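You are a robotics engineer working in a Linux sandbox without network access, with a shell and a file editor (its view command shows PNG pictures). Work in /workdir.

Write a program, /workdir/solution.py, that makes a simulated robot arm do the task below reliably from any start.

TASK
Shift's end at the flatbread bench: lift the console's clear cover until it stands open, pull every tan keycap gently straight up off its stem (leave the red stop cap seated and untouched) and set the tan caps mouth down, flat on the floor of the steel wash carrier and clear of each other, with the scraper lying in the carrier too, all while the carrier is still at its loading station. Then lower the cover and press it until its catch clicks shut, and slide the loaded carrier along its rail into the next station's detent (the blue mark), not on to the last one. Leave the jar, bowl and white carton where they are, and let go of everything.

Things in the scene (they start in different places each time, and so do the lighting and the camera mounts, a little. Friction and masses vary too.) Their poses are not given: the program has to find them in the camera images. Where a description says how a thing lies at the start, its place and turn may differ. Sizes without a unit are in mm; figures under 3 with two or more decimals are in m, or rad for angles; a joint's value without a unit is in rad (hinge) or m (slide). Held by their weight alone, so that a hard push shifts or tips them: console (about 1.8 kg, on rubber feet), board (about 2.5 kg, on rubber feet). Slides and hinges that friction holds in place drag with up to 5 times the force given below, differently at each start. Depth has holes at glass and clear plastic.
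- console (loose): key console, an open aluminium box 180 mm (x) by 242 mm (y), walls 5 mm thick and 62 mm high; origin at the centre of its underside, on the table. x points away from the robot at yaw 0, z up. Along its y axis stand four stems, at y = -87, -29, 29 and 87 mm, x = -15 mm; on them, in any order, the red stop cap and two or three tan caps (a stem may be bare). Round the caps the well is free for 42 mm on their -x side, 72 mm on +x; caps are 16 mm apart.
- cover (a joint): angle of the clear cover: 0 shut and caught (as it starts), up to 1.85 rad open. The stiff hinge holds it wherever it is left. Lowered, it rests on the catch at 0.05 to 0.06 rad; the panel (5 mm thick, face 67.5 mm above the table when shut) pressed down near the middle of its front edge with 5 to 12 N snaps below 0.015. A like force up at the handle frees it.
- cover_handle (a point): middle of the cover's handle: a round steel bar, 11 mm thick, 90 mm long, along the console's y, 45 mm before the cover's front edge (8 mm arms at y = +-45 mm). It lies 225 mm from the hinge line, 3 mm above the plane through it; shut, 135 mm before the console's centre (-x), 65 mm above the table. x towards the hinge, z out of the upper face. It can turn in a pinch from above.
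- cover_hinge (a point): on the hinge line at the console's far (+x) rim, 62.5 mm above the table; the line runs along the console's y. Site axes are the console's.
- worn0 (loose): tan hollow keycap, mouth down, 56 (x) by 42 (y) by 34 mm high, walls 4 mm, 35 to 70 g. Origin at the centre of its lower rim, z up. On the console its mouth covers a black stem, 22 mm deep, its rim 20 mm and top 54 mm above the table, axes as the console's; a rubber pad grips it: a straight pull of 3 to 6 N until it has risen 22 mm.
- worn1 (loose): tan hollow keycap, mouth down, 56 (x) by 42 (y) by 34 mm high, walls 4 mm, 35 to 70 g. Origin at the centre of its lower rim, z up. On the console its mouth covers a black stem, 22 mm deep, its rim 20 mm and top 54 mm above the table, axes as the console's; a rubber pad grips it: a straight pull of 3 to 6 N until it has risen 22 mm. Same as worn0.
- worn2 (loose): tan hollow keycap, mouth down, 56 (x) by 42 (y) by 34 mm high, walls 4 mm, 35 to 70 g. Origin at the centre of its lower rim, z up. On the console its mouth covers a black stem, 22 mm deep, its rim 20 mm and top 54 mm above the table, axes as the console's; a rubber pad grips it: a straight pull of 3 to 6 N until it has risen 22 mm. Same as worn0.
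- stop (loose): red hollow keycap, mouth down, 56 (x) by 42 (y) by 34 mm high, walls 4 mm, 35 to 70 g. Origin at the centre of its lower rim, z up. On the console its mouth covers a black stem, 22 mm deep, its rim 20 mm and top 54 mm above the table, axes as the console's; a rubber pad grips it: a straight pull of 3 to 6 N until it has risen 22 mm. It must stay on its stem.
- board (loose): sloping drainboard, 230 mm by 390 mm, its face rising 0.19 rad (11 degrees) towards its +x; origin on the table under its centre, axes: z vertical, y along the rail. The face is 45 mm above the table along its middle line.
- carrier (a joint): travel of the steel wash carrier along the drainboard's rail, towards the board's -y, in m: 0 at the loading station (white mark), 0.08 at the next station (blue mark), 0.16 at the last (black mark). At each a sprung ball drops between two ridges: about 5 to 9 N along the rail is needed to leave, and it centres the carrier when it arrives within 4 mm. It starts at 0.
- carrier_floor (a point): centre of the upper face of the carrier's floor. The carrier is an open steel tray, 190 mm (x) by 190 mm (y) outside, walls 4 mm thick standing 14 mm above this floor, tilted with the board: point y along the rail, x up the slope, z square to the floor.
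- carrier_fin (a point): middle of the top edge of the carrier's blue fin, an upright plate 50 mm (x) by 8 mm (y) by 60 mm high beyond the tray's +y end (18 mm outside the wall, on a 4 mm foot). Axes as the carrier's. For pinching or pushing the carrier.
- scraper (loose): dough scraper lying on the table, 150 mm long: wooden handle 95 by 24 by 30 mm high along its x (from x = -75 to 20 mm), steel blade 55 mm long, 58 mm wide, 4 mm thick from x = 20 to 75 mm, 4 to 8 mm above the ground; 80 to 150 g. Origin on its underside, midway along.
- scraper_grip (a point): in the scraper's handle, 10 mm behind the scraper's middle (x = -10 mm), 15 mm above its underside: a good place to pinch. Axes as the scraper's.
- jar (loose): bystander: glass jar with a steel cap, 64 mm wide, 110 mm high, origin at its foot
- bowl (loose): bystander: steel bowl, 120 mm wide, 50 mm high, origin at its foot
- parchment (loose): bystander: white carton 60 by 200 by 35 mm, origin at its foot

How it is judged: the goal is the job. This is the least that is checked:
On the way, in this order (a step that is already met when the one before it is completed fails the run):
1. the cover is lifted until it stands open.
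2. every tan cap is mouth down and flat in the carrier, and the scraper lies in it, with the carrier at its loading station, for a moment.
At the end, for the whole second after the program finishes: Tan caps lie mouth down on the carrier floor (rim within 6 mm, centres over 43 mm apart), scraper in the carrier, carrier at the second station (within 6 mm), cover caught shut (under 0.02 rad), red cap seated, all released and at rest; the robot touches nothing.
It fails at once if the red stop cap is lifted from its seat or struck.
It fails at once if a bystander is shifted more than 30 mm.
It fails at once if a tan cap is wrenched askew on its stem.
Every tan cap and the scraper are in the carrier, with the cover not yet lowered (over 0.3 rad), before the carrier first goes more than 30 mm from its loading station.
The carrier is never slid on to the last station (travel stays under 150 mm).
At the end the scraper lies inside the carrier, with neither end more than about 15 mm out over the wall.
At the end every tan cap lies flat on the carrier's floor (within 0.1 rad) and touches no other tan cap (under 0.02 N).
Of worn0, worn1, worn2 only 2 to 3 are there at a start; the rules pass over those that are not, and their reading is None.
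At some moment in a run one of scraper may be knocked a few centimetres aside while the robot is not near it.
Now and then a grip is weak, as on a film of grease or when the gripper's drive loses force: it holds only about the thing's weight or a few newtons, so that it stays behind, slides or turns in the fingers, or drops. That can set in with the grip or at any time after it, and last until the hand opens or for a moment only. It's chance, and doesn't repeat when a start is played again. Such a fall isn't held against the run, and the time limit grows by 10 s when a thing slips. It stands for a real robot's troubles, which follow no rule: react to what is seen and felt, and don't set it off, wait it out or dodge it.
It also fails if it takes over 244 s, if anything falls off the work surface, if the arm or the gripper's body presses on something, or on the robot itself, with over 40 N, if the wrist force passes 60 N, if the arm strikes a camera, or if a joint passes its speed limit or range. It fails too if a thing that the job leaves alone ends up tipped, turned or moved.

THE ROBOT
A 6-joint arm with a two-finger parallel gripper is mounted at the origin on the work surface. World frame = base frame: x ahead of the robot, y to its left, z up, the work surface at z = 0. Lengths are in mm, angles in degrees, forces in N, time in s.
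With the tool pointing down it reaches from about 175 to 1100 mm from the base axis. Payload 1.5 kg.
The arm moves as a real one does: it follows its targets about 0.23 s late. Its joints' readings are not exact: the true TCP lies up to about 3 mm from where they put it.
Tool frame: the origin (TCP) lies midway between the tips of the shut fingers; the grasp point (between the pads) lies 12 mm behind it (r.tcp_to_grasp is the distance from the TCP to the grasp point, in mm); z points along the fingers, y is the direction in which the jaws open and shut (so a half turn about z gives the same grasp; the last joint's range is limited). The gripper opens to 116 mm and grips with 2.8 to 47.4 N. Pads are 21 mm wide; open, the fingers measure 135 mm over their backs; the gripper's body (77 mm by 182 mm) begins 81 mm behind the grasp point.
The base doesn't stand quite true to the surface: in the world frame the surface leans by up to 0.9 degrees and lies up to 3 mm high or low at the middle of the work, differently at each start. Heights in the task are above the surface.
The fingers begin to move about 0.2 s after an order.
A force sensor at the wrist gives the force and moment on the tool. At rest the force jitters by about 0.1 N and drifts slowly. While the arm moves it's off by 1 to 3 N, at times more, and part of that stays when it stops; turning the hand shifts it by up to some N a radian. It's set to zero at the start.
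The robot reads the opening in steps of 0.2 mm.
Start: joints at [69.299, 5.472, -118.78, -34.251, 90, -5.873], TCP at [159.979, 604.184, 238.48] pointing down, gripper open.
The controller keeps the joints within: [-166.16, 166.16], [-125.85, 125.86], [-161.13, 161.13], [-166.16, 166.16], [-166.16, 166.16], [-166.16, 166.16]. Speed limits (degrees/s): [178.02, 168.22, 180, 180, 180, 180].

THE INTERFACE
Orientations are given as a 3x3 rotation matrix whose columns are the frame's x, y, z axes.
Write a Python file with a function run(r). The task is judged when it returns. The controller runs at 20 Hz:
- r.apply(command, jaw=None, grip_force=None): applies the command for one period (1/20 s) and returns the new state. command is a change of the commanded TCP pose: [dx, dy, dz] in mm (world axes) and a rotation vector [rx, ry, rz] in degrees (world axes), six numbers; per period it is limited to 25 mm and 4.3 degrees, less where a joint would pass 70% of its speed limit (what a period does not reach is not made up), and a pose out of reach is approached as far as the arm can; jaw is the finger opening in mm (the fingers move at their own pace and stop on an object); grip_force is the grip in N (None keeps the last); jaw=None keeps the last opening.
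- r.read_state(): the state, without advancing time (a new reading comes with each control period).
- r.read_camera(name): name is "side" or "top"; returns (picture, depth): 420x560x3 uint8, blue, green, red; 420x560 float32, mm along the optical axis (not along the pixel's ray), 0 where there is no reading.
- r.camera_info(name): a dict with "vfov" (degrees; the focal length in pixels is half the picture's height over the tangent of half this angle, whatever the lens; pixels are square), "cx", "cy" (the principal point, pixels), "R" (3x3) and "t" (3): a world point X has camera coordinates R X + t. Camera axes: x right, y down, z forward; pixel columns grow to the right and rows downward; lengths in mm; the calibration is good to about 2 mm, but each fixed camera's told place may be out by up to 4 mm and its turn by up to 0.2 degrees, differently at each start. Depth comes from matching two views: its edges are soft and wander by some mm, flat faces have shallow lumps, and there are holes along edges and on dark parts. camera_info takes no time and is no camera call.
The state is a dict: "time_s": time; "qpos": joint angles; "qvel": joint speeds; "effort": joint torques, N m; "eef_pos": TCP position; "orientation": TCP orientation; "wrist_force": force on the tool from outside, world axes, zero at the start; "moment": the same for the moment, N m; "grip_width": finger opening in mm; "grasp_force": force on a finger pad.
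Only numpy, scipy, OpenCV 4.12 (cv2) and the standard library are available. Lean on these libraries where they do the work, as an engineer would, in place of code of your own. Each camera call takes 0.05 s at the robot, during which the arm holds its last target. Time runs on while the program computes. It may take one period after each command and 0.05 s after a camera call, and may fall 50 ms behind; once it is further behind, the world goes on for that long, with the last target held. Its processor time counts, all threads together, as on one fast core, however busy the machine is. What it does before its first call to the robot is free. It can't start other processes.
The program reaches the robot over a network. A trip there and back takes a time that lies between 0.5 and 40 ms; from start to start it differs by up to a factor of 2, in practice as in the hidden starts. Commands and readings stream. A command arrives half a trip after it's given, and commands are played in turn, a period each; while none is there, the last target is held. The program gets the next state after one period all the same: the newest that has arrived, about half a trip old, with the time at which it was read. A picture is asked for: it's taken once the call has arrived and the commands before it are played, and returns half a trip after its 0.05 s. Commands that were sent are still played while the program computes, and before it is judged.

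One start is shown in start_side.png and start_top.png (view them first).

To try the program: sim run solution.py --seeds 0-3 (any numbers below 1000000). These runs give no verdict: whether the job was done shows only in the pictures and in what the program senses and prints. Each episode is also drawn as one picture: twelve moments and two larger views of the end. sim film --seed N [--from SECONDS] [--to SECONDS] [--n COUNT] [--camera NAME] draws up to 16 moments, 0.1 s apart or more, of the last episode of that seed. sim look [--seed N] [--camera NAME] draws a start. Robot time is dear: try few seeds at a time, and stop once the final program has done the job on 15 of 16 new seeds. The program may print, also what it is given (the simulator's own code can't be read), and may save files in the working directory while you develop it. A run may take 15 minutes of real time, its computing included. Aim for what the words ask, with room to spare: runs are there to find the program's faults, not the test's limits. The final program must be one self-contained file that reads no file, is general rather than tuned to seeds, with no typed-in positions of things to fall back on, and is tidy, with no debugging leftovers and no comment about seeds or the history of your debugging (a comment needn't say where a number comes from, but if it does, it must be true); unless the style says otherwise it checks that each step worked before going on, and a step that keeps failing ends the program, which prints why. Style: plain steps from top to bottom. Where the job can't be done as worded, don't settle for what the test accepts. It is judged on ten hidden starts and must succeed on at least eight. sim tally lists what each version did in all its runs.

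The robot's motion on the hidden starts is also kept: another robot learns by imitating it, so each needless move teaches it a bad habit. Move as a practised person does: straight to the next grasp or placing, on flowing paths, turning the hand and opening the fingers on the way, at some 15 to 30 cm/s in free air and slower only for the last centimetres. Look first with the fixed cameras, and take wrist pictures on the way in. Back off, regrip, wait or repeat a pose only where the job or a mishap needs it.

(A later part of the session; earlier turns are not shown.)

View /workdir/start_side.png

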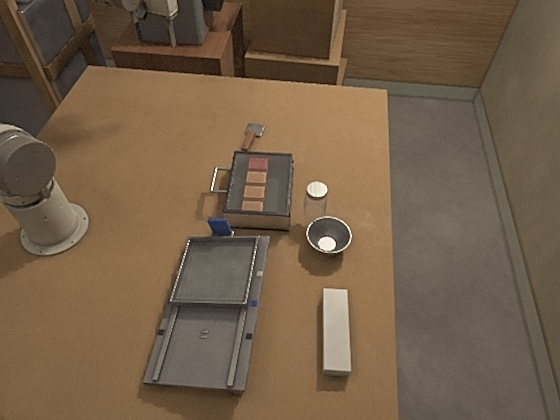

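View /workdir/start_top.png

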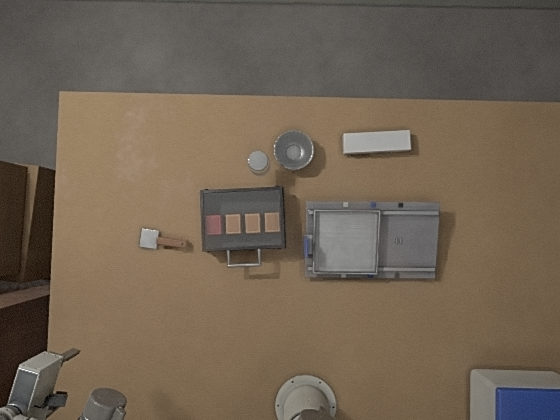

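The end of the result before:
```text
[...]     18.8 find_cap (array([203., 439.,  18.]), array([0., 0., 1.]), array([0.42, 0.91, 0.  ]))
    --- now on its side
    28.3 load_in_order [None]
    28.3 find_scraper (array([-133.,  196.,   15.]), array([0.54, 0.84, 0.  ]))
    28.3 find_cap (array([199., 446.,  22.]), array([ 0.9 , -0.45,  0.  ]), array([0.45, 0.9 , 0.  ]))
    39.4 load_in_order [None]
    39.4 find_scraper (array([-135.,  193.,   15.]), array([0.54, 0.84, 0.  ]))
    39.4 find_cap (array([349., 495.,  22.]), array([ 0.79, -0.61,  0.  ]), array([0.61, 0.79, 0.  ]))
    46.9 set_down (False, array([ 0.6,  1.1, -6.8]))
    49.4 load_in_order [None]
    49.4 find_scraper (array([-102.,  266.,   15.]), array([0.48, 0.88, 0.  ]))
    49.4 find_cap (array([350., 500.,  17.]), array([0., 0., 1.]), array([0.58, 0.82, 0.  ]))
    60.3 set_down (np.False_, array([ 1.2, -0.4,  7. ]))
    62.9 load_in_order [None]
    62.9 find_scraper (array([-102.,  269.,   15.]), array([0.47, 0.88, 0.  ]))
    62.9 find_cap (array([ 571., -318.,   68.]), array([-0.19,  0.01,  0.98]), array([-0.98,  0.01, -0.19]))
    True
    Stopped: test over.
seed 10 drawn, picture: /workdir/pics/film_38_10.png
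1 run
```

```bash
cd /workdir; sed -n 1,520p solution.py
```

```bash
cd /workdir; sed -n '521,$p' solution.py
```

View /workdir/pics/film_37_11.png

```text
"""Flatbread bench: open the console, load its tan keycaps and the scraper into the
wash carrier, shut the cover and slide the carrier on to the next station.

Lengths are in mm, angles in rad, forces in N. Everything is planned in the
table's frame: x ahead of the robot, z square to the surface and zero on it.
"""
from collections import deque
from itertools import product

import cv2
import numpy as np
from scipy.optimize import least_squares
from scipy.spatial import cKDTree
from scipy.spatial.transform import Rotation

DT = 0.05
UP = np.array([0.0, 0.0, 1.0])
QUARTER = np.pi / 2
FAST, BRISK, NEAR, CREEP = 280, 190, 80, 12     # mm/s
TURN_RATE, JOINT_RATE = 1.25, 1.6               # rad/s
LONGEST_STEP = 22                               # per command
CARRY_HEIGHT = 165                              # fingertips: what they hold clears the fin
TRIES = 4

# Console frame.
STEM_X, STEM_YS, SEATED_Z = -15, (-87, -29, 29, 87), 37
HINGE = np.array([90, 0, 62.5])
COVER_TOP, WELL_FLOOR = 67.5, 10
OPEN_ANGLE = 1.76

# Board and carrier frames.
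SLOPE = 0.19
LOADING_STATION = (-1, 79, 14)                  # the carrier's floor, from the middle of the face
STATION_PITCH = 80
FIN_GRIP = (-7, 114, 36)
CAP_LANE, SCRAPER_LANE = -41, 44                # x of the row of caps and of the scraper
CAP_PITCH = 55

# A cap and the scraper's handle are boxes with these half sizes, their frames at their middles.
CAP = np.array([28, 21, 17])
HANDLE = np.array([47.5, 12, 15])
SCRAPER_MIDDLE = 27.5                           # from the handle's middle towards the blade
GRIP_DEPTH = 22                                 # of the fingertips below a thing's top
SCRAPER = "scraper"


class Stuck(Exception):
    """A step keeps failing."""


# ---------------------------------------------------------------- geometry

def turn(axis, angle):
    return Rotation.from_euler(axis, angle).as_matrix()


def unit(vector):
    return vector / np.linalg.norm(vector)


class Frame:
    def __init__(self, pos, rot):
        self.pos, self.rot = np.array(pos, float), rot
        self.x, self.y, self.z = rot.T

    def at(self, x, y, z):
        return self.pos + self.rot @ [x, y, z]

    def local(self, points):
        return (points - self.pos) @ self.rot

    def moved(self, x=0, y=0, z=0, yaw=0):
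        return Frame(self.at(x, y, z), self.rot @ turn("z", yaw))

    def corners(self, half):
        return np.array([self.at(x * half[0], y * half[1], 0) for x, y in product((-1, 1), repeat=2)])


def upright(x, y, yaw):
    return Frame([x, y, 0], turn("z", yaw))


def frame_along(pos, x, up):
    """The frame with this x axis whose z is nearest to up."""
    y = unit(np.cross(up, x))
    return Frame(pos, np.c_[x, y, np.cross(x, y)])


def table_frame(plane):
    """The frame of the surface z = ax + by + c in the robot's world."""
    a, b, c = plane
    return Frame([0, 0, c], turn("y", -np.arctan(a)) @ turn("x", np.arctan(b)))


def box_distance(points, half):
    """Signed distance from points to a box centred on the origin."""
    q = abs(points) - half
    return np.linalg.norm(np.maximum(q, 0), axis=-1) + np.minimum(q.max(-1), 0)


def cap_distance(points):
    """Signed distance to a hollow cap, its mouth towards -z."""
    return np.maximum(box_distance(points, CAP), -box_distance(points + [0, 0, 4], CAP - [4, 4, 0]))


def hand_rotation(grasp):
    """Fingers down the frame's z, jaws along its x; of the two half turns,
    the one that keeps the last joint clear of its limits."""
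    rot = np.c_[grasp.y, grasp.x, -grasp.z]
    twist = np.arctan2(rot[1, 0], rot[0, 0]) - np.arctan2(grasp.pos[1], grasp.pos[0])
    return rot if (np.degrees(twist) + 28) % 360 < 180 else rot @ turn("z", np.pi)


def on_cover(console, angle, radius, y=0):
    """A point of the cover, radius from its hinge."""
    return console.at(*HINGE + turn("y", angle) @ [-radius, y, 3])


# ---------------------------------------------------------------- seeing

class Camera:
    """A fixed camera, referred to the table as that camera itself sees it."""

    def __init__(self, r, name):
        self.r, self.name = r, name
        self.shoot()
        info = r.camera_info(name)
        v, u = np.indices(self.depth.shape)
        focal = len(v) / 2 / np.tan(np.radians(info["vfov"]) / 2)
        rays = np.dstack([(u - info["cx"]) / focal, (v - info["cy"]) / focal, np.ones(u.shape)]) @ info["R"]
        eye = -np.transpose(info["R"]) @ info["t"]
        points = (eye + rays[::3, ::3] * self.depth[::3, ::3, None]).reshape(-1, 3)
        points = points[(abs(points[:, 2]) < 25) & (np.hypot(points[:, 0], points[:, 1]) < 1000)]
        terms, flat = np.c_[points[:, :2], np.ones(len(points))], slice(None)
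        for tolerance in (10, 6, 6, 6):
            self.plane = np.linalg.lstsq(terms[flat], points[flat, 2], rcond=None)[0]
            flat = abs(points[:, 2] - terms @ self.plane) < tolerance
        table = table_frame(self.plane)
        self.eye, self.rays = table.local(eye), rays @ table.rot

    def shoot(self):
        self.bgr, self.depth = self.r.read_camera(self.name)

    def points(self, where):
        return self.eye + self.rays[where] * self.depth[where][..., None]

    def heights(self):
        """Height of every pixel above the table; holes read as the camera's own height."""
        return self.eye[2] + self.rays[..., 2] * self.depth

    def cloud(self):
        """The points that stand clear of the table."""
        return self.points((self.depth > 0) & (self.heights() > 12))

    def cast(self, origin, normal, where):
        """Where the pixels' rays meet a plane."""
        rays = self.rays[where]
        return self.eye + rays * ((origin - self.eye) @ normal / (rays @ normal))[..., None]

    def brown(self):
        """Pixels that are tan or brown rather than red, grey, black or blue."""
        blue, green, red = cv2.split(cv2.blur(self.bgr, (2, 2)).astype(np.float32))
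        return (red - blue > np.maximum(0.17 * red, 17)) & (green - blue > 0.2 * (red - blue))


def cleaned(mask, size):
    """The mask without its specks and its parts thinner than size pixels."""
    return cv2.morphologyEx(cv2.medianBlur(mask.astype(np.uint8), 3), cv2.MORPH_OPEN, np.ones((size, size)))


def contours(mask):
    """The contours of the mask's patches, largest first."""
    found = cv2.findContours(mask, cv2.RETR_EXTERNAL, cv2.CHAIN_APPROX_NONE)[0]
    return sorted(found, key=cv2.contourArea, reverse=True)


def pixels(contour):
    return contour[:, 0, 1], contour[:, 0, 0]


def fit_rectangle(outline):
    """Pose (x, y, yaw within 45 degrees of zero) and size of a rectangular outline."""
    xy = outline[:, :2]
    centre, size, degrees = cv2.minAreaRect(xy.astype(np.float32))
    quarters = round(degrees / 90)

    def misfit(q):
        return (abs((xy - q[:2]) @ turn("z", q[2])[:2, :2]) - q[3:] / 2).max(1)

    guess = [*centre, np.radians(degrees - 90 * quarters), *(size[::-1] if quarters % 2 else size)]
    q = least_squares(misfit, guess, loss="soft_l1", x_scale=[1, 1, 0.01, 1, 1], ftol=1e-4).x
    return q[:3], q[3:]


def fit_body(points, guess, distance, free):
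    """Fit a body, given by its distance function, to points. free flags which of the three shifts
    and three turns, in the guess's axes, are allowed. Returns the body's frame and the misfit."""
    free = np.flatnonzero(free)

    def frame(values):
        q = np.zeros(6)
        q[free] = values
        return Frame(guess.at(*q[:3]), guess.rot @ cv2.Rodrigues(q[3:] / 30)[0])

    fit = least_squares(lambda q: np.r_[distance(frame(q).local(points)), 0.3 * q], np.zeros(len(free)),
                        loss="soft_l1", f_scale=2, ftol=2e-3)
    return frame(fit.x), np.mean(abs(fit.fun[:len(points)]))


def fit_lying(points, surface, yaw, crest, half_height, distance, free):
    """Fit a body that lies flat on the surface or, if that fits clearly worse, propped up on something."""
    heading = unit(np.cross(turn("z", yaw)[:, 1], surface.z))
    level = frame_along(surface.pos, heading, surface.z)
    flat = fit_body(points, level.moved(z=half_height), distance, (1, 1, 0, 0, 0, 1))
    propped, misfit = fit_body(points, level.moved(z=crest - surface.pos[2] - half_height), distance, free)
    return flat if flat[1] < misfit + 1.2 else (propped, misfit + 1.2)


def refit_box(cloud, box, half):
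    """The frame of a box that lies flat about where it is expected; None if its top does not show."""
    for margin in (10, 7):
        points = cloud[box_distance(box.local(cloud), half) < margin]
        if len(points) < 60:
            return None
        box, _ = fit_body(points[::1 + len(points) // 400], box, lambda p: box_distance(p, half), (1, 1, 1, 0, 0, 1))
    on_top = (abs(box.local(points) - [0, 0, half[2]]) < [0.55 * half[0], 0.55 * half[1], 5]).all(1)
    return box if on_top.sum() >= 20 else None


def find_console(camera):
    """The shut cover's clear panel leaves a crisp rectangular hole in the depth."""
    for contour in contours(cleaned(camera.depth == 0, 7))[:6]:
        pose, size = fit_rectangle(camera.cast(COVER_TOP * UP, UP, pixels(contour)))
        if np.allclose(size, (157, 218), atol=14):
            return pose
    raise Stuck(f"the {camera.name} camera does not show the console")


def find_board(top):
    """The frame of the drainboard's sloping face."""
    height = top.heights()
    raised = (height > 14) & (height < 150)
    for contour in contours(cleaned(raised, 25)):
        pose, size = fit_rectangle(top.cast(45 * UP, UP, pixels(contour)))
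        if np.allclose(size, (224, 388), atol=40):
            break
    else:
        raise Stuck("the top camera does not show the drainboard")

    def face_at(x, y, yaw):
        return Frame([x, y, 45], turn("z", yaw) @ turn("y", -SLOPE))

    for _ in range(2):
        face = face_at(*pose)
        on_face = top.cast(face.pos, face.z, raised)
        mask = raised.copy()
        mask[raised] = (abs(face.local(on_face)[:, :2]) < [130, 210]).all(1) & (height[raised] > 0.6 * on_face[:, 2])
        pose, _ = fit_rectangle(top.cast(face.pos, face.z, pixels(contours(cleaned(mask, 5))[0])))
    return face_at(*pose)


def find_caps(top, console):
    """The y of the stems that carry a tan cap, and of the one with the red cap."""
    panel = top.depth == 0
    spots, colours = console.local(top.cast((SEATED_Z + CAP[2]) * UP, UP, panel)), top.bgr[panel]
    yellowness = {}
    for y in STEM_YS:
        blue, green, red = np.median(colours[(abs(spots[:, :2] - [STEM_X, y]) < [18, 12]).all(1)], 0)
        if red - blue > 0.15 * red:
            yellowness[y] = (green - blue) / (red - blue)
    if len(yellowness) < 3:
        raise Stuck("fewer than three keycaps show through the cover")
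    stop = min(yellowness, key=yellowness.get)
    return [y for y in yellowness if y != stop], stop


class Bench:
    """What is known about the things on the bench. Methods work on the latest pictures."""

    def __init__(self, r):
        self.top, self.side = self.cameras = Camera(r, "top"), Camera(r, "side")
        self.table = table_frame((self.top.plane + self.side.plane) / 2)
        seen = [find_console(camera) for camera in self.cameras]
        pose = np.mean(seen, 0)
        for camera, own in zip(self.cameras, seen):     # split the cameras' disagreement
            camera.eye[:2] += pose[:2] - own[:2]
        self.console = upright(*pose)
        self.tan, self.stop = find_caps(self.top, self.console)
        self.seated = self.tan + [self.stop]            # stems that still carry a cap
        self.cover = 0.0
        self.shut_height = self.front_height()
        self.board = find_board(self.top)
        self.tray = self.board.moved(*LOADING_STATION)
        self.slots = {stem: self.tray.moved(CAP_LANE, y, CAP[2])
                      for stem, y in zip(self.tan, np.linspace(-CAP_PITCH, CAP_PITCH, len(self.tan)))}
        self.loaded = {}                                # by stem or SCRAPER: its frame, None while astray
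        height = self.top.heights()                     # the bench without its loose things
        self.ground = np.where(self.top.depth == 0, WELL_FLOOR, np.where(height < 12, 0, height))
        low = (self.ground > 0) & (height < 42)
        self.ground[low] *= self.console.local(self.top.points(low))[:, 1] < 125        # rubs out the scraper

    def shoot(self):
        for camera in self.cameras:
            camera.shoot()

    def cloud(self):
        return np.vstack([camera.cloud() for camera in self.cameras])

    def seat(self, stem):
        return self.console.moved(STEM_X, stem, SEATED_Z)

    def refit_console(self):
        """Follow the open console, which the pull on its cover may have shifted a little."""
        points = self.console.local(self.side.cloud())
        points = points[(abs(points - [0, 0, 45]) < [120, 145, 21]).all(1)][::2]
        boxes = [((STEM_X, y, SEATED_Z), CAP) for y in self.seated]
        boxes += [((x, 0, 31), (2.5, 121, 31)) for x in (-87.5, 87.5)]
        boxes += [((0, y, 31), (90, 2.5, 31)) for y in (-118.5, 118.5)]
        centres, halves = np.array(boxes).transpose(1, 0, 2)

        def misfit(q):
            return box_distance(upright(*q).local(points)[:, None] - centres, halves).min(1)

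        x, y, yaw = least_squares(misfit, [0, 0, 0], loss="cauchy", f_scale=3, x_scale=[1, 1, 0.01], ftol=1e-4).x
        self.console = self.console.moved(x, y, 0, yaw if abs(yaw) > 0.015 else 0)

    def front_height(self):
        """Height of the cover's front corner and handle while the cover is low."""
        points = self.console.local(self.side.cloud())
        points = points[(abs(points - [-105, -75, 90]) < [40, 50, 35]).all(1)]
        if not len(points):
            raise Stuck("the side camera does not show the cover")
        return np.percentile(points[:, 2], 75)

    def measure_cover(self):
        """The cover's angle, from the side bars of its frame or, when it is low, from its front."""
        x, y, z = (self.console.local(self.cloud()) - HINGE - 3 * UP).T
        radius, angle = np.hypot(x, z), np.arctan2(z, -x)
        bars = (abs(abs(y) - 85) < 43) & (abs(radius - 155) < 35) & (angle > 0.22) & (angle < 1.95)
        self.cover = np.median(angle[bars]) if bars.sum() > 40 else (self.front_height() - self.shut_height) / 180

    def carrier_end(self):
        """The y, on the board, where the face steps up to the carrier's leading wall."""
        seen = self.top.heights() > 12
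        points = self.board.local(self.top.points(seen))
        strip = (abs(points - [0, -80, 10]) < [70, 105, 25]).all(1)
        y = self.board.local(self.top.cast(self.board.at(0, 0, 28), self.board.z, seen))[strip, 1]
        order = np.argsort(y)
        return y[order][np.argmin(np.cumsum(np.sign(points[strip, 2][order] - 8)))]

    def cap_on_stem(self, stem):
        """How far the cap has risen on its stem; None if it is not there."""
        seat, cloud = self.seat(stem), self.cloud()
        x, y, z = seat.local(cloud).T
        above = z[(abs(x) < 20) & (abs(y) < 14) & (z > CAP[2] - 6) & (z < CAP[2] + 30)]
        cap = len(above) > 30 and refit_box(cloud[z > 8], seat.moved(z=np.median(above) - CAP[2]), CAP)
        if cap and (abs(seat.local(cap.pos)[:2]) < 7).all():
            return max(seat.local(cap.pos)[2], 0)
        return None

    def loose_patches(self, floor, scraper=None):
        """Masks of the tan or brown things, not accounted for, that stand over floor above the ground."""
        top = self.top
        height = top.heights()
        known = [(self.seat(stem), CAP) for stem in self.seated] + [(scraper, HANDLE)]
        known += [(box, HANDLE if name == SCRAPER else CAP) for name, box in self.loaded.items()]
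        mask = (height - self.ground > floor) & (height < 150) & top.brown()
        points = top.points(mask)
        mask[mask] = np.all([box_distance(box.local(points), half) > 6 for box, half in known if box]
                            + [(np.hypot(points[:, 0], points[:, 1]) > 250) & (points[:, 0] > 140)], axis=0)
        mask = cv2.morphologyEx(mask.astype(np.uint8), cv2.MORPH_CLOSE, np.ones((3, 3)))
        filled = cv2.drawContours(np.zeros_like(mask), contours(mask), -1, 1, cv2.FILLED)
        patches = [(cv2.drawContours(np.zeros_like(mask), [c], -1, 1, cv2.FILLED) > 0) & (top.depth > 0)
                   for c in contours(cleaned(filled, 4)) if 70 < cv2.contourArea(c) < 900]
        return [patch for patch in patches if mask[patch].mean() > 0.4]

    def surface_under(self, xy):
        """A frame on the carrier's floor, the board's face or the table, at the height seen round about."""
        place = np.r_[xy, 45]
        on_tray, on_board = self.tray.local(place), self.board.local(place)
        if (abs(on_tray[:2]) < 95).all():
            surface = self.tray
        else:
            surface = self.board if (abs(on_board[:2]) < [115, 195]).all() else upright(0, 0, 0)
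        spot = Frame(place - UP * surface.local(place)[2] / surface.z[2], surface.rot)
        x, y, z = spot.local(self.top.points((self.top.depth > 0) & (self.top.heights() < 110))).T
        around = z[(np.hypot(x, y) < 70) & (abs(z) < 7)]
        return spot.moved(z=np.median(around) if len(around) > 100 else 0)

    def find_scraper(self):
        """The frame of the scraper's handle, x towards the blade; None if it does not show."""
        top = self.top
        for patch in self.loose_patches(16):
            points = top.points(patch)
            crest = np.percentile(points[:, 2], 70)
            xy = top.cast(crest * UP, UP, patch)[:, :2]
            spread, axes = np.linalg.eigh(np.cov(xy.T))
            if not np.allclose(np.sqrt(12 * spread), (28, 92), atol=(12, 18)):
                continue
            yaw = np.arctan2(axes[1, 1], axes[0, 1])
            handle = upright(*xy.mean(0), yaw).moved(z=HANDLE[2])
            if crest > 36:                              # not flat on the table
                handle, _ = fit_lying(points, self.surface_under(xy.mean(0)), yaw, crest, HANDLE[2],
                                      lambda p: box_distance(p, HANDLE), (1, 1, 1, 0, 1, 1))
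            relief = top.heights() - self.ground
            low = (cv2.dilate(patch.astype(np.uint8), np.ones((45, 45))) > 0) & (abs(relief) < 28)
            spots = handle.local(top.cast(handle.at(0, 0, -7), handle.z, low))[:, :2]
            ends = [relief[low][(abs(spots - [x, 0]) < [18, 20]).all(1)] for x in (78, -78)]
            ahead, behind = (np.median(end) if len(end) else 0 for end in ends)
            return handle.moved(yaw=0 if ahead > behind else np.pi)
        return None

    def fit_cap(self, patch):
        """The frame that best fits a patch as a cap, whichever way up it lies, and the misfit."""
        points, side = self.top.points(patch), self.side.cloud()
        crest = np.percentile(points[:, 2], 85)
        centre, size, degrees = cv2.minAreaRect(points[points[:, 2] > crest - 14, :2].astype(np.float32))
        if min(size) < 22 or max(size) > 85:
            return None, np.inf
        yaw = np.radians(degrees) + QUARTER * (size[1] > size[0])
        surface = self.surface_under(centre)
        side = side[(surface.local(side)[:, 2] > 10) & (abs(side[:, 2] - crest + 10) < 35)]
        side = side[cKDTree(points[:, :2]).query(side[:, :2], distance_upper_bound=5)[0] < 5]
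        points = np.vstack([points, side])
        ways_up = [turn("x", n * QUARTER) for n in range(4)]        # all with the longest level edge along x
        ways_up += [turn("z", QUARTER) @ turn("y", n * QUARTER) for n in (1, 3)]
        fits = []
        for way_up in ways_up:
            body, misfit = fit_lying(points, surface, yaw, crest, abs(way_up[2]) @ CAP,
                                     lambda p: cap_distance(p @ way_up), np.ones(6))
            fits.append((Frame(body.pos, body.rot @ way_up), misfit))
        return min(fits, key=lambda fit: fit[1])

    def find_cap(self):
        """The frame of a stray cap, its mouth towards -z; None if none shows."""
        for patch in self.loose_patches(10, self.loaded.get(SCRAPER) or self.find_scraper()):
            cap, misfit = self.fit_cap(patch)
            if misfit < 6:
                return cap if self.mouth_end(cap) < 0 else Frame(cap.pos, cap.rot @ turn("x", np.pi))
        return None

    def mouth_end(self, cap):
        """Which end of its z the cap is open at, by whether a camera sees into the end that faces it best."""
        camera = max(self.cameras, key=lambda camera: abs(unit(camera.eye - cap.pos) @ cap.z))
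        end = np.sign((camera.eye - cap.pos) @ cap.z)
        seen = camera.depth > 0
        face = camera.cast(cap.at(0, 0, end * CAP[2]), cap.z, seen)
        middle = (abs(cap.local(face)[:, :2]) < [16, 9]).all(1)
        beyond = np.linalg.norm(camera.points(seen)[middle] - camera.eye, axis=1) - np.linalg.norm(
            face[middle] - camera.eye, axis=1)
        return end if middle.any() and np.median(beyond) > 9 else -end

    def cap_in_place(self, stem, cap):
        """Mouth down on the carrier's floor, and at its slot or else clear of the other things' places."""
        if cap.z @ self.tray.z < np.cos(0.1) or abs(self.tray.local(cap.pos)[2] - CAP[2]) > 4:
            return False
        corners = self.tray.local(cap.corners(CAP))
        if abs(corners[:, :2]).max() > 96 or corners[:, 0].max() > 6:
            return False
        others = [self.loaded.get(other) or slot for other, slot in self.slots.items() if other != stem]
        gap = min(box_distance(a.local(b.corners(CAP)) * [1, 1, 0], CAP).min()
                  for other in others for a, b in ((cap, other), (other, cap)))
        return gap > 4 or abs(self.slots[stem].local(cap.corners(CAP))[:, 1]).max() < CAP[1] + 4

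    def scraper_in_place(self, handle):
        """Lying on the carrier's floor, both ends inside the walls."""
        ends = self.tray.local(np.array([handle.at(-HANDLE[0], 0, 0), handle.at(SCRAPER_MIDDLE + 75, 0, 0)]))
        height = self.tray.local(handle.pos)[2]
        return abs(ends[:, :2]).max() < 94 and abs(height - HANDLE[2]) < 6 and abs(handle.x @ self.tray.z) < 0.12

    def load_in_order(self):
        """Check everything that should be in the carrier, and mark what is not as astray."""
        cloud = self.cloud()
        cloud = cloud[(abs(self.tray.local(cloud) - [0, 0, 40]) < [110, 110, 22]).all(1)]
        for name, box in self.loaded.items():
            self.loaded[name] = box and refit_box(cloud, box, HANDLE if name == SCRAPER else CAP)
        for name, box in self.loaded.items():
            if name == SCRAPER:
                box = box or self.find_scraper()
                self.loaded[name] = box if box and self.scraper_in_place(box) else None
            elif box and not self.cap_in_place(name, box):
                self.loaded[name] = None
        return all(self.loaded.values())

    def clearest(self, options, body, half):
        """Of the (grasp, opening) options, best first, the first with room for the hand, or else
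        the least crowded; and whether it is crowded. The red cap and the cover are never risked."""
        cloud = self.top.cloud()
        cloud = cloud[(cloud[:, 2] < 150) & (np.linalg.norm(cloud - body.pos, axis=1) < 220)]
        wall = [self.console.at(x, 121, 62) for x in range(-90, 91, 2)]     # which the arm may be hiding
        cloud = np.vstack([cloud[box_distance(body.local(cloud), half) > 8], wall])
        banned = [on_cover(self.console, self.cover, *spot) for spot in product(range(0, 190, 15), (-121, 0, 121))]
        banned += [self.seat(self.stop).at(x, y, CAP[2]) for x, y in product(range(-28, 29, 8), range(-21, 22, 7))]

        def in_the_way(points, grasp, opening):
            x, y, z = grasp.local(np.array(points)).T
            fingers = (abs(abs(x) - opening / 2 - 5) < 9) & (abs(y) < 15) & (z > 3)
            housing = (abs(x) < 101) & (abs(y) < 48) & (z > 85)
            return (fingers | housing).sum()

        options = [option for option in options if not in_the_way(banned, *option)]
        if not options:
            raise Stuck("a loose thing lies too close to the red cap or the cover to be picked up")
        counts = [max(in_the_way(cloud, *option), 5) for option in options]
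        return *options[np.argmin(counts)], min(counts) > 5

    def free_spot(self):
        """A frame on the bare table to the console's left, x away from the robot."""
        cloud = self.top.cloud()
        things = cKDTree(cloud[cloud[:, 2] < 150, :2])
        spots = [upright(0, 0, azimuth).moved(radius)
                 for azimuth in np.radians(range(30, 70, 5)) for radius in (480, 540, 600)]
        return max(spots, key=lambda spot: min(things.query(spot.pos[:2])[0], 200))


# ---------------------------------------------------------------- moving

def joint_sweep(places, rots):
    """Roughly how far the busiest joint turns between hand poses: far, when the wrist is near the shoulder."""
    fingers = rots[:, :, 2]
```

```text
    wrist = places - 241 * fingers
    from_shoulder = np.hypot(np.hypot(wrist[:, 0], wrist[:, 1]) - 168, wrist[:, 2] - 287)
    return (np.linalg.norm(np.diff(wrist, axis=0), axis=1) / from_shoulder[1:]
            + np.linalg.norm(np.diff(fingers, axis=0), axis=1))


class Arm:
    """Streams a smoothed goal pose to the robot, so that consecutive moves flow into each other."""

    BLEND = np.hanning(10)[1:-1] / np.hanning(10).sum()

    def __init__(self, r, table):
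        self.r, self.table = r, table
        self.jaw = self.grip = None
        self.forces, self.empty_for = deque(maxlen=12), 0
        self.sense(r.read_state())
        self.sent = Frame(self.tcp, self.rot)
        self.hold_at(self.sent)

    def sense(self, state):
        self.tcp = self.table.local(state["eef_pos"])
        self.rot = self.table.rot.T @ state["orientation"]
        self.force = state["wrist_force"] @ self.table.rot
        self.width = state["grip_width"]
        self.empty_for = self.empty_for + 1 if state["grasp_force"] < 0.05 else 0      # ticks
        self.forces.append(self.force)

    def hold_at(self, goal):
        """Drop the motion still under way and hold this pose."""
        self.goal = goal
        self.goals = deque([np.c_[goal.rot, goal.pos]] * len(self.BLEND), maxlen=len(self.BLEND))

    def tick(self):
        self.goals.append(np.c_[self.goal.rot, self.goal.pos])
        blend = np.tensordot(self.BLEND, self.goals, 1)
        shift = blend[:, 3] - self.sent.pos
        shift *= LONGEST_STEP / max(np.linalg.norm(shift), LONGEST_STEP)
        pose = Frame(self.sent.pos + shift, Rotation.from_matrix(blend[:, :3]).as_matrix())
        spin = Rotation.from_matrix(pose.rot @ self.sent.rot.T).as_rotvec(degrees=True)
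        command = np.r_[self.table.rot @ shift, self.table.rot @ spin]
        self.sent = pose
        self.sense(self.r.apply(command, jaw=self.jaw, grip_force=self.grip))

    def wait(self, longest, until=lambda: False):
        for _ in range(round(longest / DT)):
            if until():
                return True
            self.tick()
        return False

    def flush(self):
        """Send the rest of the motion; the arm itself is still on its way."""
        self.wait(1, lambda: np.linalg.norm(self.sent.pos - self.goal.pos) < 0.3)

    def settle(self, within=3.5):
        def arrived():
            return np.linalg.norm(self.tcp - self.goal.pos) < within and abs(self.rot - self.goal.rot).max() < 0.03

        if not self.wait(1.5, arrived) and np.linalg.norm(self.force) < 5:
            goal = self.goal                    # the controller cut a command short: make it up
            self.sent = Frame(self.tcp, self.rot)
            self.hold_at(self.sent)
            self.move([(goal.pos, NEAR)], goal.rot)
            self.wait(1, arrived)

    def move(self, legs, rot=None, until=lambda: False):
        """Run the goal along legs of (position, speed), turning to rot on the way.
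        Returns True if until() cut it short."""
        start = self.goal
        corners = np.array([start.pos] + [pos for pos, _ in legs])
        times = np.r_[0, np.cumsum(np.linalg.norm(np.diff(corners, axis=0), axis=1) / [v for _, v in legs] + 1e-6)]
        spin = Rotation.from_matrix((start.rot if rot is None else rot) @ start.rot.T).as_rotvec()

        def poses(shares):
            places = np.transpose([np.interp(shares * times[-1], times, axis) for axis in corners.T])
            return places, Rotation.from_rotvec(np.outer(shares, spin)).as_matrix() @ start.rot

        shares = np.linspace(0, 1, 51)
        step = max(times[-1], np.linalg.norm(spin) / TURN_RATE) / 50
        clock = np.r_[0, np.cumsum(np.maximum(step, joint_sweep(*poses(shares)) / JOINT_RATE))]
        ticks = max(1, round(clock[-1] / DT))
        for pos, turned in zip(*poses(np.interp(np.arange(1, ticks + 1) / ticks * clock[-1], clock, shares))):
            self.goal = Frame(pos, turned)
            self.tick()
            if until():
                return True
        return False

    def back(self, distance):
        """The point that far behind the goal, along the fingers."""
        return self.goal.at(0, 0, -distance)

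    def stop(self):
        """Stop pushing: hold the hand just short of where it is."""
        self.hold_at(Frame(self.tcp - 0.5 * self.goal.z, self.sent.rot))

    def bumped(self, normal):
        """Whether something has just begun to push the hand along normal."""
        return (self.force - np.median(self.forces, 0)) @ normal > 4.5

    def strained(self):
        return np.linalg.norm(self.force) > 25

    def close(self, grip):
        """Close the fingers until they come to rest."""
        self.jaw, self.grip = 0, grip
        opening = self.width
        self.wait(0.5, lambda: self.width < opening - 2)
        widths = deque([opening], maxlen=3)
        while widths[0] - self.width > 0.8:
            widths.append(self.width)
            self.tick()

    def feel(self, size, slack=2.5):
        """Close softly on a fixed thing and centre the hand on it, to within slack of opening. Where it
        is felt to be corrects the cameras' frame from then on. Returns whether the thing is there."""
        free = self.force
        self.close(3)
        if not -4 < self.width - size < 30:
            return False
        push = (self.force - free) @ self.goal.y
        if abs(push) > 2 and self.width > size + 0.8:
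            yielded = (self.tcp - self.goal.pos) @ self.goal.y
            shift = (yielded + np.sign(push) * (self.width - size) / 2) * self.goal.y
            self.table = Frame(self.table.at(*shift), self.table.rot)
            self.sent = Frame(self.sent.pos - shift, self.sent.rot)
            self.wait(1, lambda: self.width < size + slack)
        return self.width < size + slack + 3

    def open(self, opening):
        self.jaw = opening
        self.tick()

    def wait_open(self):
        self.wait(0.8, lambda: self.width > self.jaw - 8)


def route(arm, bench, end, rot, overhang=0, until=lambda: False):
    """Arc across to end while turning to rot, clear of the fin and of the raised cover.
    overhang is how far what is held sticks out beyond the hand. True if until() cut it short."""
    start = arm.goal.pos
    across = (end - start) * [1, 1, 0]
    if np.linalg.norm(across) < 40:
        return arm.move([(end, BRISK)], rot, until)
    shoulder = unit(across) * min(45, 0.4 * np.linalg.norm(across))
    a, b = bench.console.local(np.array([start + shoulder * (start[2] < CARRY_HEIGHT + 30), end - shoulder]))
    a[2], b[2] = max(a[2], CARRY_HEIGHT), max(b[2], CARRY_HEIGHT)
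    corners = [a, b]
    if bench.cover > 1:
        side = 175 + overhang
        for share in sorted((y - a[1]) / (b[1] - a[1]) for y in (-side, side) if (a[1] - y) * (b[1] - y) < 0):
            gate = a + share * (b - a)
            if b[2] > 280:                      # bound for the raised handle: pass over the cover
                gate[2] = b[2] - 25
            corners.insert(-1, gate)
        for corner in corners:                  # otherwise pass in front of it
            if abs(corner[1]) < side + 1 and corner[2] < 255:
                corner[0] = min(corner[0], 10 - overhang)
    return arm.move([(bench.console.at(*corner), FAST) for corner in corners] + [(end, BRISK)], rot, until)


def rise(arm, least=0, height=135):
    """Draw the hand straight back: by least, or as far as brings it up to height."""
    distance = max(least, min(height - arm.goal.pos[2], 70))
    if distance > 0:
        arm.move([(arm.back(distance), BRISK)])


def reach(arm, bench, grasp, opening, wary=False):
    """Bring the open hand to a grasp: a frame at the fingertips' place, x along the jaws.
    A wary reach feels its way down the last part. Returns whether it got there."""
    arm.jaw = opening
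    route(arm, bench, grasp.at(0, 0, 55), hand_rotation(grasp))
    if not wary:
        arm.move([(grasp.at(0, 0, 22), BRISK), (grasp.pos, NEAR)])
    elif arm.move([(grasp.at(0, 0, 36), NEAR), (grasp.pos, CREEP)], until=lambda: arm.bumped(grasp.z)):
        arm.stop()
        return grasp.local(arm.tcp)[2] < 10
    arm.flush()
    return True


def set_down(arm, target, normal):
    """Lower what is held until it touches, and let go. True if it landed as expected."""
    held = arm.width

    def event():
        return arm.empty_for or arm.bumped(normal)

    touched = arm.move([(target + 32 * normal, BRISK), (target + 6 * normal, NEAR)], until=event)
    arm.grip = 8                                # it slides in the pads rather than being pressed hard
    touched = touched or arm.move([(target - 12 * normal, CREEP)], until=event)
    height = (arm.tcp - target) @ normal
    if arm.empty_for and height > 10:           # it has dropped: do not follow it down
        arm.hold_at(Frame(arm.tcp + 30 * normal, arm.sent.rot))
    else:
        arm.stop()
    arm.open(held + 13)
    arm.wait_open()
    return touched and abs(height) < 7


def carry(arm, bench, place, lift, overhang=0):
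    """Lift what is held and set it down at a grasp frame. False if it was lost or landed oddly."""
    def lost():
        return arm.empty_for > 2 or arm.width < 12

    if arm.move([(arm.back(lift), BRISK)], until=lost):
        return False
    if route(arm, bench, place.at(0, 0, 75), hand_rotation(place), overhang, lost):
        return False
    return set_down(arm, place.pos, place.z)


def stand_aside(arm, bench):
    """Draw the hand in towards the base, out of both cameras' way, and take pictures."""
    rise(arm)
    azimuth = np.arctan2(arm.goal.pos[1], arm.goal.pos[0])
    aside = upright(0, 0, azimuth).moved(330, 0, 230, QUARTER)
    route(arm, bench, aside.pos, hand_rotation(aside))
    arm.settle(6)
    bench.shoot()


def bar_grasp(bench, angle, depth):
    return Frame(on_cover(bench.console, angle, 225) - depth * UP, bench.console.rot)


def swing(arm, bench, stages, depth):
    """Move the cover by its handle through stages of (end angle, jaw, grip); depth(angle) is how far
    the fingertips reach past the bar. False if the bar was lost or the hand was strained."""
    angle, direction = bench.cover, np.sign(stages[-1][0] - stages[0][0])
    for end, jaw, grip in stages:
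        if (end - angle) * direction <= 0:
            continue
        arm.jaw, arm.grip = jaw, grip
        arm.wait(0.6, lambda: arm.width < 28)
        angles = np.linspace(angle, end, 20)[1:]
        legs = [(bar_grasp(bench, a, depth(a)).pos, np.clip(10 + 400 * a, 35, 130)) for a in angles]
        if arm.move(legs, until=lambda: arm.width < 6 or arm.strained()):
            arm.stop()
            return False
        angle = end
    return True


# ---------------------------------------------------------------- loose things

def scraper_grasp(bench, handle):
    """The grasp across the handle, near the scraper's middle if there is room."""
    level = frame_along(handle.pos, handle.x, UP)
    options = [(level.moved(x, 0, HANDLE[2] - depth, QUARTER), opening)
               for x, depth, opening in product((17.5, -5, -30), (GRIP_DEPTH - 1, 13), (54, 42, 34))]
    return bench.clearest(options, handle, HANDLE)


def fetch_scraper(arm, bench, handle):
    """Take the scraper to its lane in the carrier. Returns whether that went as expected."""
    grasp, opening, crowded = scraper_grasp(bench, handle)
    if not reach(arm, bench, grasp, opening, wary=crowded or handle.pos[2] > 22):
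        return False
    arm.settle(5)
    arm.close(18)
    if not 18 < arm.width < 36:
        arm.open(opening)
        arm.wait_open()
        return False
    blade = np.sign(arm.goal.x @ handle.x) * np.sign(hand_rotation(bench.tray)[:, 0] @ bench.tray.y)
    place = bench.tray.moved(SCRAPER_LANE, -SCRAPER_MIDDLE * blade, HANDLE[2], blade * QUARTER)
    along, _, up = handle.local(grasp.pos)
    if not carry(arm, bench, place.moved(along, 0, up, QUARTER), 85, overhang=50):
        return False
    bench.loaded[SCRAPER] = place
    return True


def roll_cap(arm, bench, cap, spot):
    """Give a cap on the bare table a quarter turn towards mouth down, by taking it with the hand
    leaning one way and setting it down leaning the other."""
    across = max((0, 1), key=lambda axis: abs(cap.rot[:, axis] @ spot.x))
    level = frame_along(cap.pos, unit(cap.rot[:, across] * [1, 1, 0]), UP)
    way = np.sign(cap.z @ level.y) if abs(cap.z[2]) < 0.7 else np.sign(level.x @ spot.x)
    grasp = Frame(cap.pos, level.rot @ turn("x", -way * QUARTER / 2))
    reach(arm, bench, grasp, 2 * CAP[across] + 26)
    arm.settle()
    arm.close(20)
    roll = Rotation.from_rotvec(way * QUARTER * level.x).as_matrix()
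    target = np.r_[cap.pos[:2], abs((roll @ cap.rot)[2]) @ CAP]
    arm.move([(target + 45 * UP, NEAR)])
    arm.move([(target + 50 * UP, NEAR)], roll @ arm.goal.rot)
    set_down(arm, target, UP)


def fetch_cap(arm, bench, cap, stem, spot):
    """Take a stray cap to its slot or, if it cannot be held the right way for that, to the free spot."""
    uppermost = np.argmax(abs(cap.rot[2]))
    up = cap.rot[:, uppermost] * np.sign(cap.rot[2, uppermost])
    options = []
    for across, depth, room in product((0, 1), (GRIP_DEPTH, 14), (24, 14, 8)):
        if across != uppermost:
            grasp = frame_along(cap.pos, cap.rot[:, across], up if up[2] > 0.94 else UP)
            options.append((grasp.moved(z=CAP[uppermost] - depth), 2 * CAP[across] + room))
    grasp, opening, _ = bench.clearest(options, cap, CAP)
    if not reach(arm, bench, grasp, opening, wary=True):
        return
    arm.settle()
    arm.close(16)
    if arm.width < 30:
        arm.open(opening)
        arm.wait_open()
        return
    tips = (arm.tcp - cap.pos) @ grasp.z
    if cap.z @ grasp.z > 0.98 and abs(arm.width - 2 * CAP[0]) < 3:
        slot = bench.slots[stem]
        if carry(arm, bench, slot.moved(z=tips), 70):
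            bench.loaded[stem] = slot
    else:
        carry(arm, bench, spot.moved(z=CAP[uppermost] + tips), 70)


def put_right(arm, bench):
    """After a mishap: look from aside and bring back, one move at a time, whatever has gone astray."""
    spot = None
    for _ in range(2 * TRIES):
        stand_aside(arm, bench)
        if bench.load_in_order():
            return
        stems = [stem for stem in bench.slots if bench.loaded.get(stem, True) is None]
        cap = bench.find_cap() if stems else None
        if cap:
            stem = min(stems, key=lambda stem: np.linalg.norm(bench.slots[stem].pos - cap.pos))
            spot = spot or bench.free_spot()
            if bench.cap_in_place(stem, cap):
                bench.loaded[stem] = cap
            elif cap.z[2] < 0.7 and np.linalg.norm(cap.pos - spot.pos) < 80:
                roll_cap(arm, bench, cap, spot)
            else:
                fetch_cap(arm, bench, cap, stem, spot)
        elif bench.loaded.get(SCRAPER, True) is None and (handle := bench.find_scraper()):
            fetch_scraper(arm, bench, handle)
        if all(bench.loaded.values()):
            return
    astray = ["the scraper" if name == SCRAPER else "a tan cap" for name, box in bench.loaded.items() if not box]
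    raise Stuck(" and ".join(astray) + " could not be brought into the carrier")


def reach_and_check(arm, bench, grasp, opening):
    """Reach a grasp on the console or the fin and, while the arm settles, check the load so far."""
    reach(arm, bench, grasp, opening)
    if bench.loaded:
        bench.shoot()
        if not bench.load_in_order():
            print("The load is out of order: putting it right.")
            rise(arm, 40)
            put_right(arm, bench)
            rise(arm)
            reach(arm, bench, grasp, opening)
    arm.settle()


# ---------------------------------------------------------------- the job

def open_cover(arm, bench):
    """The hinge is nearly stiff enough to tip the console. So the bar is pinched only while the
    cover is low; then it is pushed, loose between the fingers. It rolls on the finger that pushes,
    and drawing the hand out faster than it rolls turns the friction along the arc."""
    def depth(angle):
        return np.interp(angle, (0, 0.65, 1.57), (28, 24.4, 11))

    for _ in range(TRIES):
        reach_and_check(arm, bench, bar_grasp(bench, bench.cover, depth(bench.cover)), 40)
        if bench.cover > 0.8 or arm.feel(10):
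            if swing(arm, bench, [(0.25, 0, 22), (0.8, 0, 10), (OPEN_ANGLE, 13, 12)], depth):
                arm.settle()
        arm.open(40)
        bench.shoot()
        bench.measure_cover()
        if bench.cover > 0.6:
            bench.refit_console()
        arm.wait_open()
        rise(arm, 36, height=0)
        if bench.cover > OPEN_ANGLE - 0.1:
            arm.move([(bench.console.at(55, bench.tan[0] / 3, 312), FAST)])
            return
        print(f"The cover stayed at {bench.cover:.2f} rad: taking the handle again.")
    raise Stuck("the cover would not open")


def load_cap(arm, bench, stem):
    slot, risen = bench.slots[stem], 0
    for _ in range(TRIES):
        rise(arm)
        reach_and_check(arm, bench, bench.seat(stem).moved(z=CAP[2] - GRIP_DEPTH + risen), 80)
        if arm.feel(2 * CAP[0]):
            arm.grip = 14
            arm.move([(arm.back(26), 40)])
            if carry(arm, bench, slot.moved(z=CAP[2] - GRIP_DEPTH), 32):
                bench.seated.remove(stem)
                bench.loaded[stem] = slot
                return
        print("A cap slipped: looking for it.")
        arm.open(max(arm.jaw, arm.width + 13))
        arm.wait_open()
        rise(arm)
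        arm.settle(15)
        bench.shoot()
        risen = bench.cap_on_stem(stem)
        if risen is None:
            stand_aside(arm, bench)
            risen = bench.cap_on_stem(stem)
        if risen is None:
            bench.seated.remove(stem)
            bench.loaded[stem] = slot
            put_right(arm, bench)
            return
    raise Stuck("a tan cap would not come off its stem")


def load_scraper(arm, bench):
    bench.top.shoot()
    handle = bench.find_scraper()
    rise(arm)
    if handle:
        # A last look on the way in, before the arm hides it, shows whether it has been knocked aside.
        grasp, arm.jaw, _ = scraper_grasp(bench, handle)
        route(arm, bench, grasp.at(0, 0, 55), hand_rotation(grasp),
              until=lambda: np.linalg.norm((arm.goal.pos - grasp.pos)[:2]) < 130)
        bench.top.shoot()
        if fetch_scraper(arm, bench, bench.find_scraper() or handle):
            return
    print("The scraper is not where it should be: looking for it.")
    bench.loaded[SCRAPER] = None
    put_right(arm, bench)


def shut_cover(arm, bench):
    for _ in range(TRIES):
        rise(arm, 36)
        reach_and_check(arm, bench, bar_grasp(bench, bench.cover, 15), 40)
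        free = arm.force
        pressed = (swing(arm, bench, [(0.7, 13, 12), (0.05, 0, 12)], lambda angle: 15)
                   and arm.move([(arm.back(-26), 10)], until=lambda: (arm.force - free)[2] > 14))
        arm.stop()
        arm.open(40)
        arm.wait_open()
        bench.shoot()
        bench.measure_cover()
        if bench.cover < (0.028 if pressed else 0.012):
            return
        print(f"The cover stayed at {bench.cover:.2f} rad: taking the handle again.")
    raise Stuck("the cover would not catch")


def slide_carrier(arm, bench):
    """The fin is held loosely, so that the rail guides the carrier and the detent can centre it."""
    travel, loading_end = 0, bench.carrier_end()
    for _ in range(TRIES):
        rise(arm, 36)
        reach_and_check(arm, bench, bench.tray.moved(0, -travel).moved(*FIN_GRIP, QUARTER), 40)
        if arm.feel(8, slack=8):
            arm.jaw, arm.grip = 9, 20
            push = STATION_PITCH - travel
            if arm.move([(arm.goal.pos - (push + np.sign(push)) * bench.tray.y, 70)], until=arm.strained):
                arm.stop()
            arm.settle(2.5)
        arm.open(34)
        arm.wait_open()
        arm.move([(arm.back(60), BRISK)])
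        arm.settle(5)
        bench.top.shoot()
        travel = loading_end - bench.carrier_end()
        if abs(travel - STATION_PITCH) < 6:
            return
        print(f"The carrier stopped after {travel:.0f} mm: taking the fin again.")
        bench.loaded.clear()
    raise Stuck("the carrier would not stay at the next station")


def run(r):
    try:
        bench = Bench(r)
        arm = Arm(r, bench.table)
        open_cover(arm, bench)
        for stem in bench.tan:
            load_cap(arm, bench, stem)
        load_scraper(arm, bench)
        shut_cover(arm, bench)
        slide_carrier(arm, bench)
        print("Done.")
    except Stuck as why:
        print(f"Stopped: {why}.")
```

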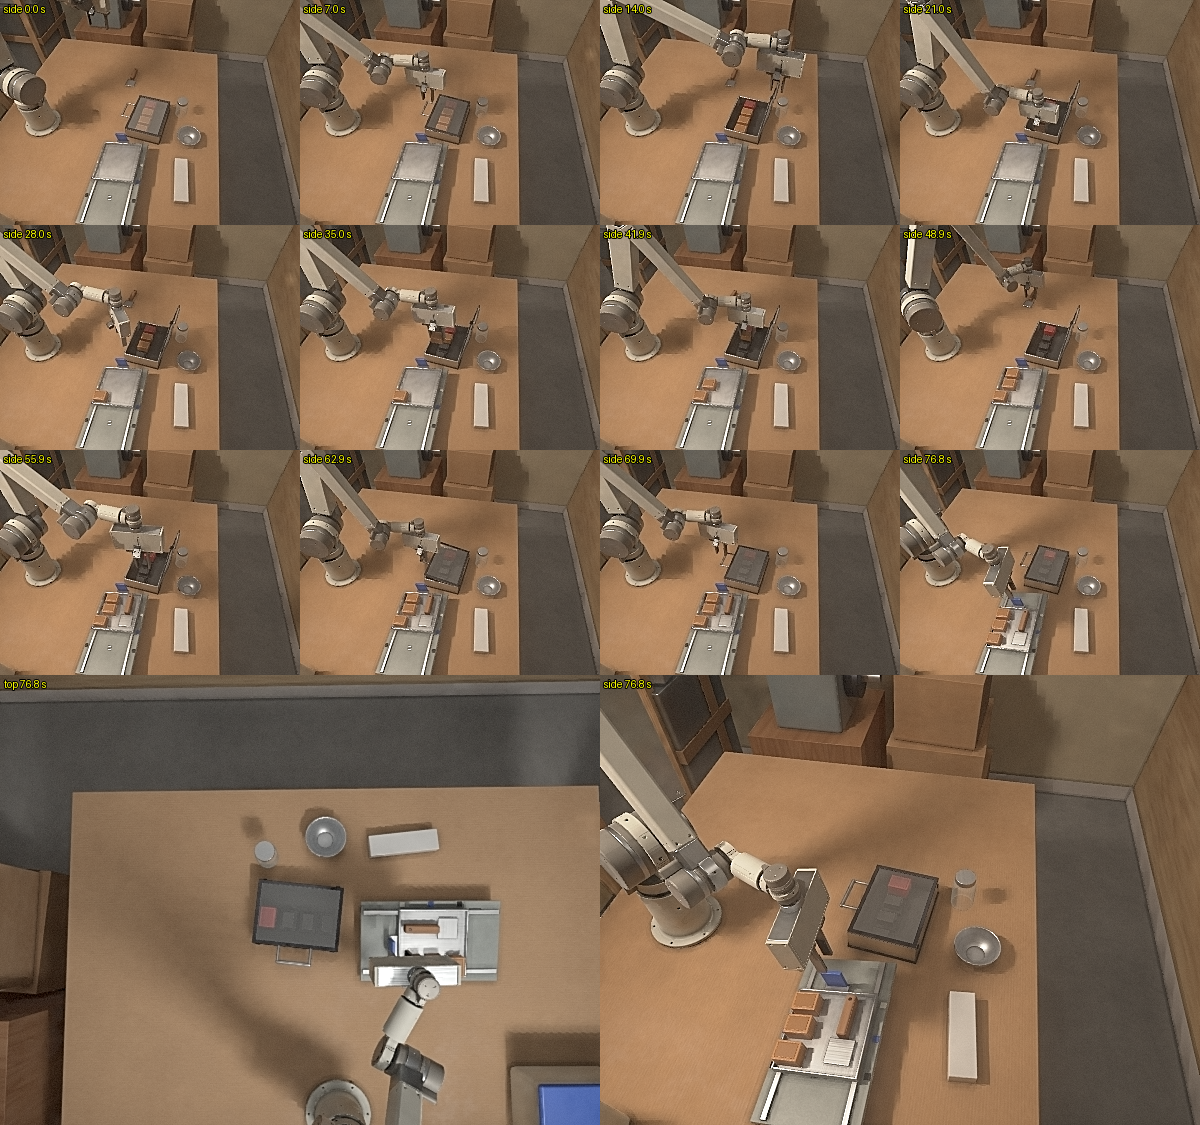

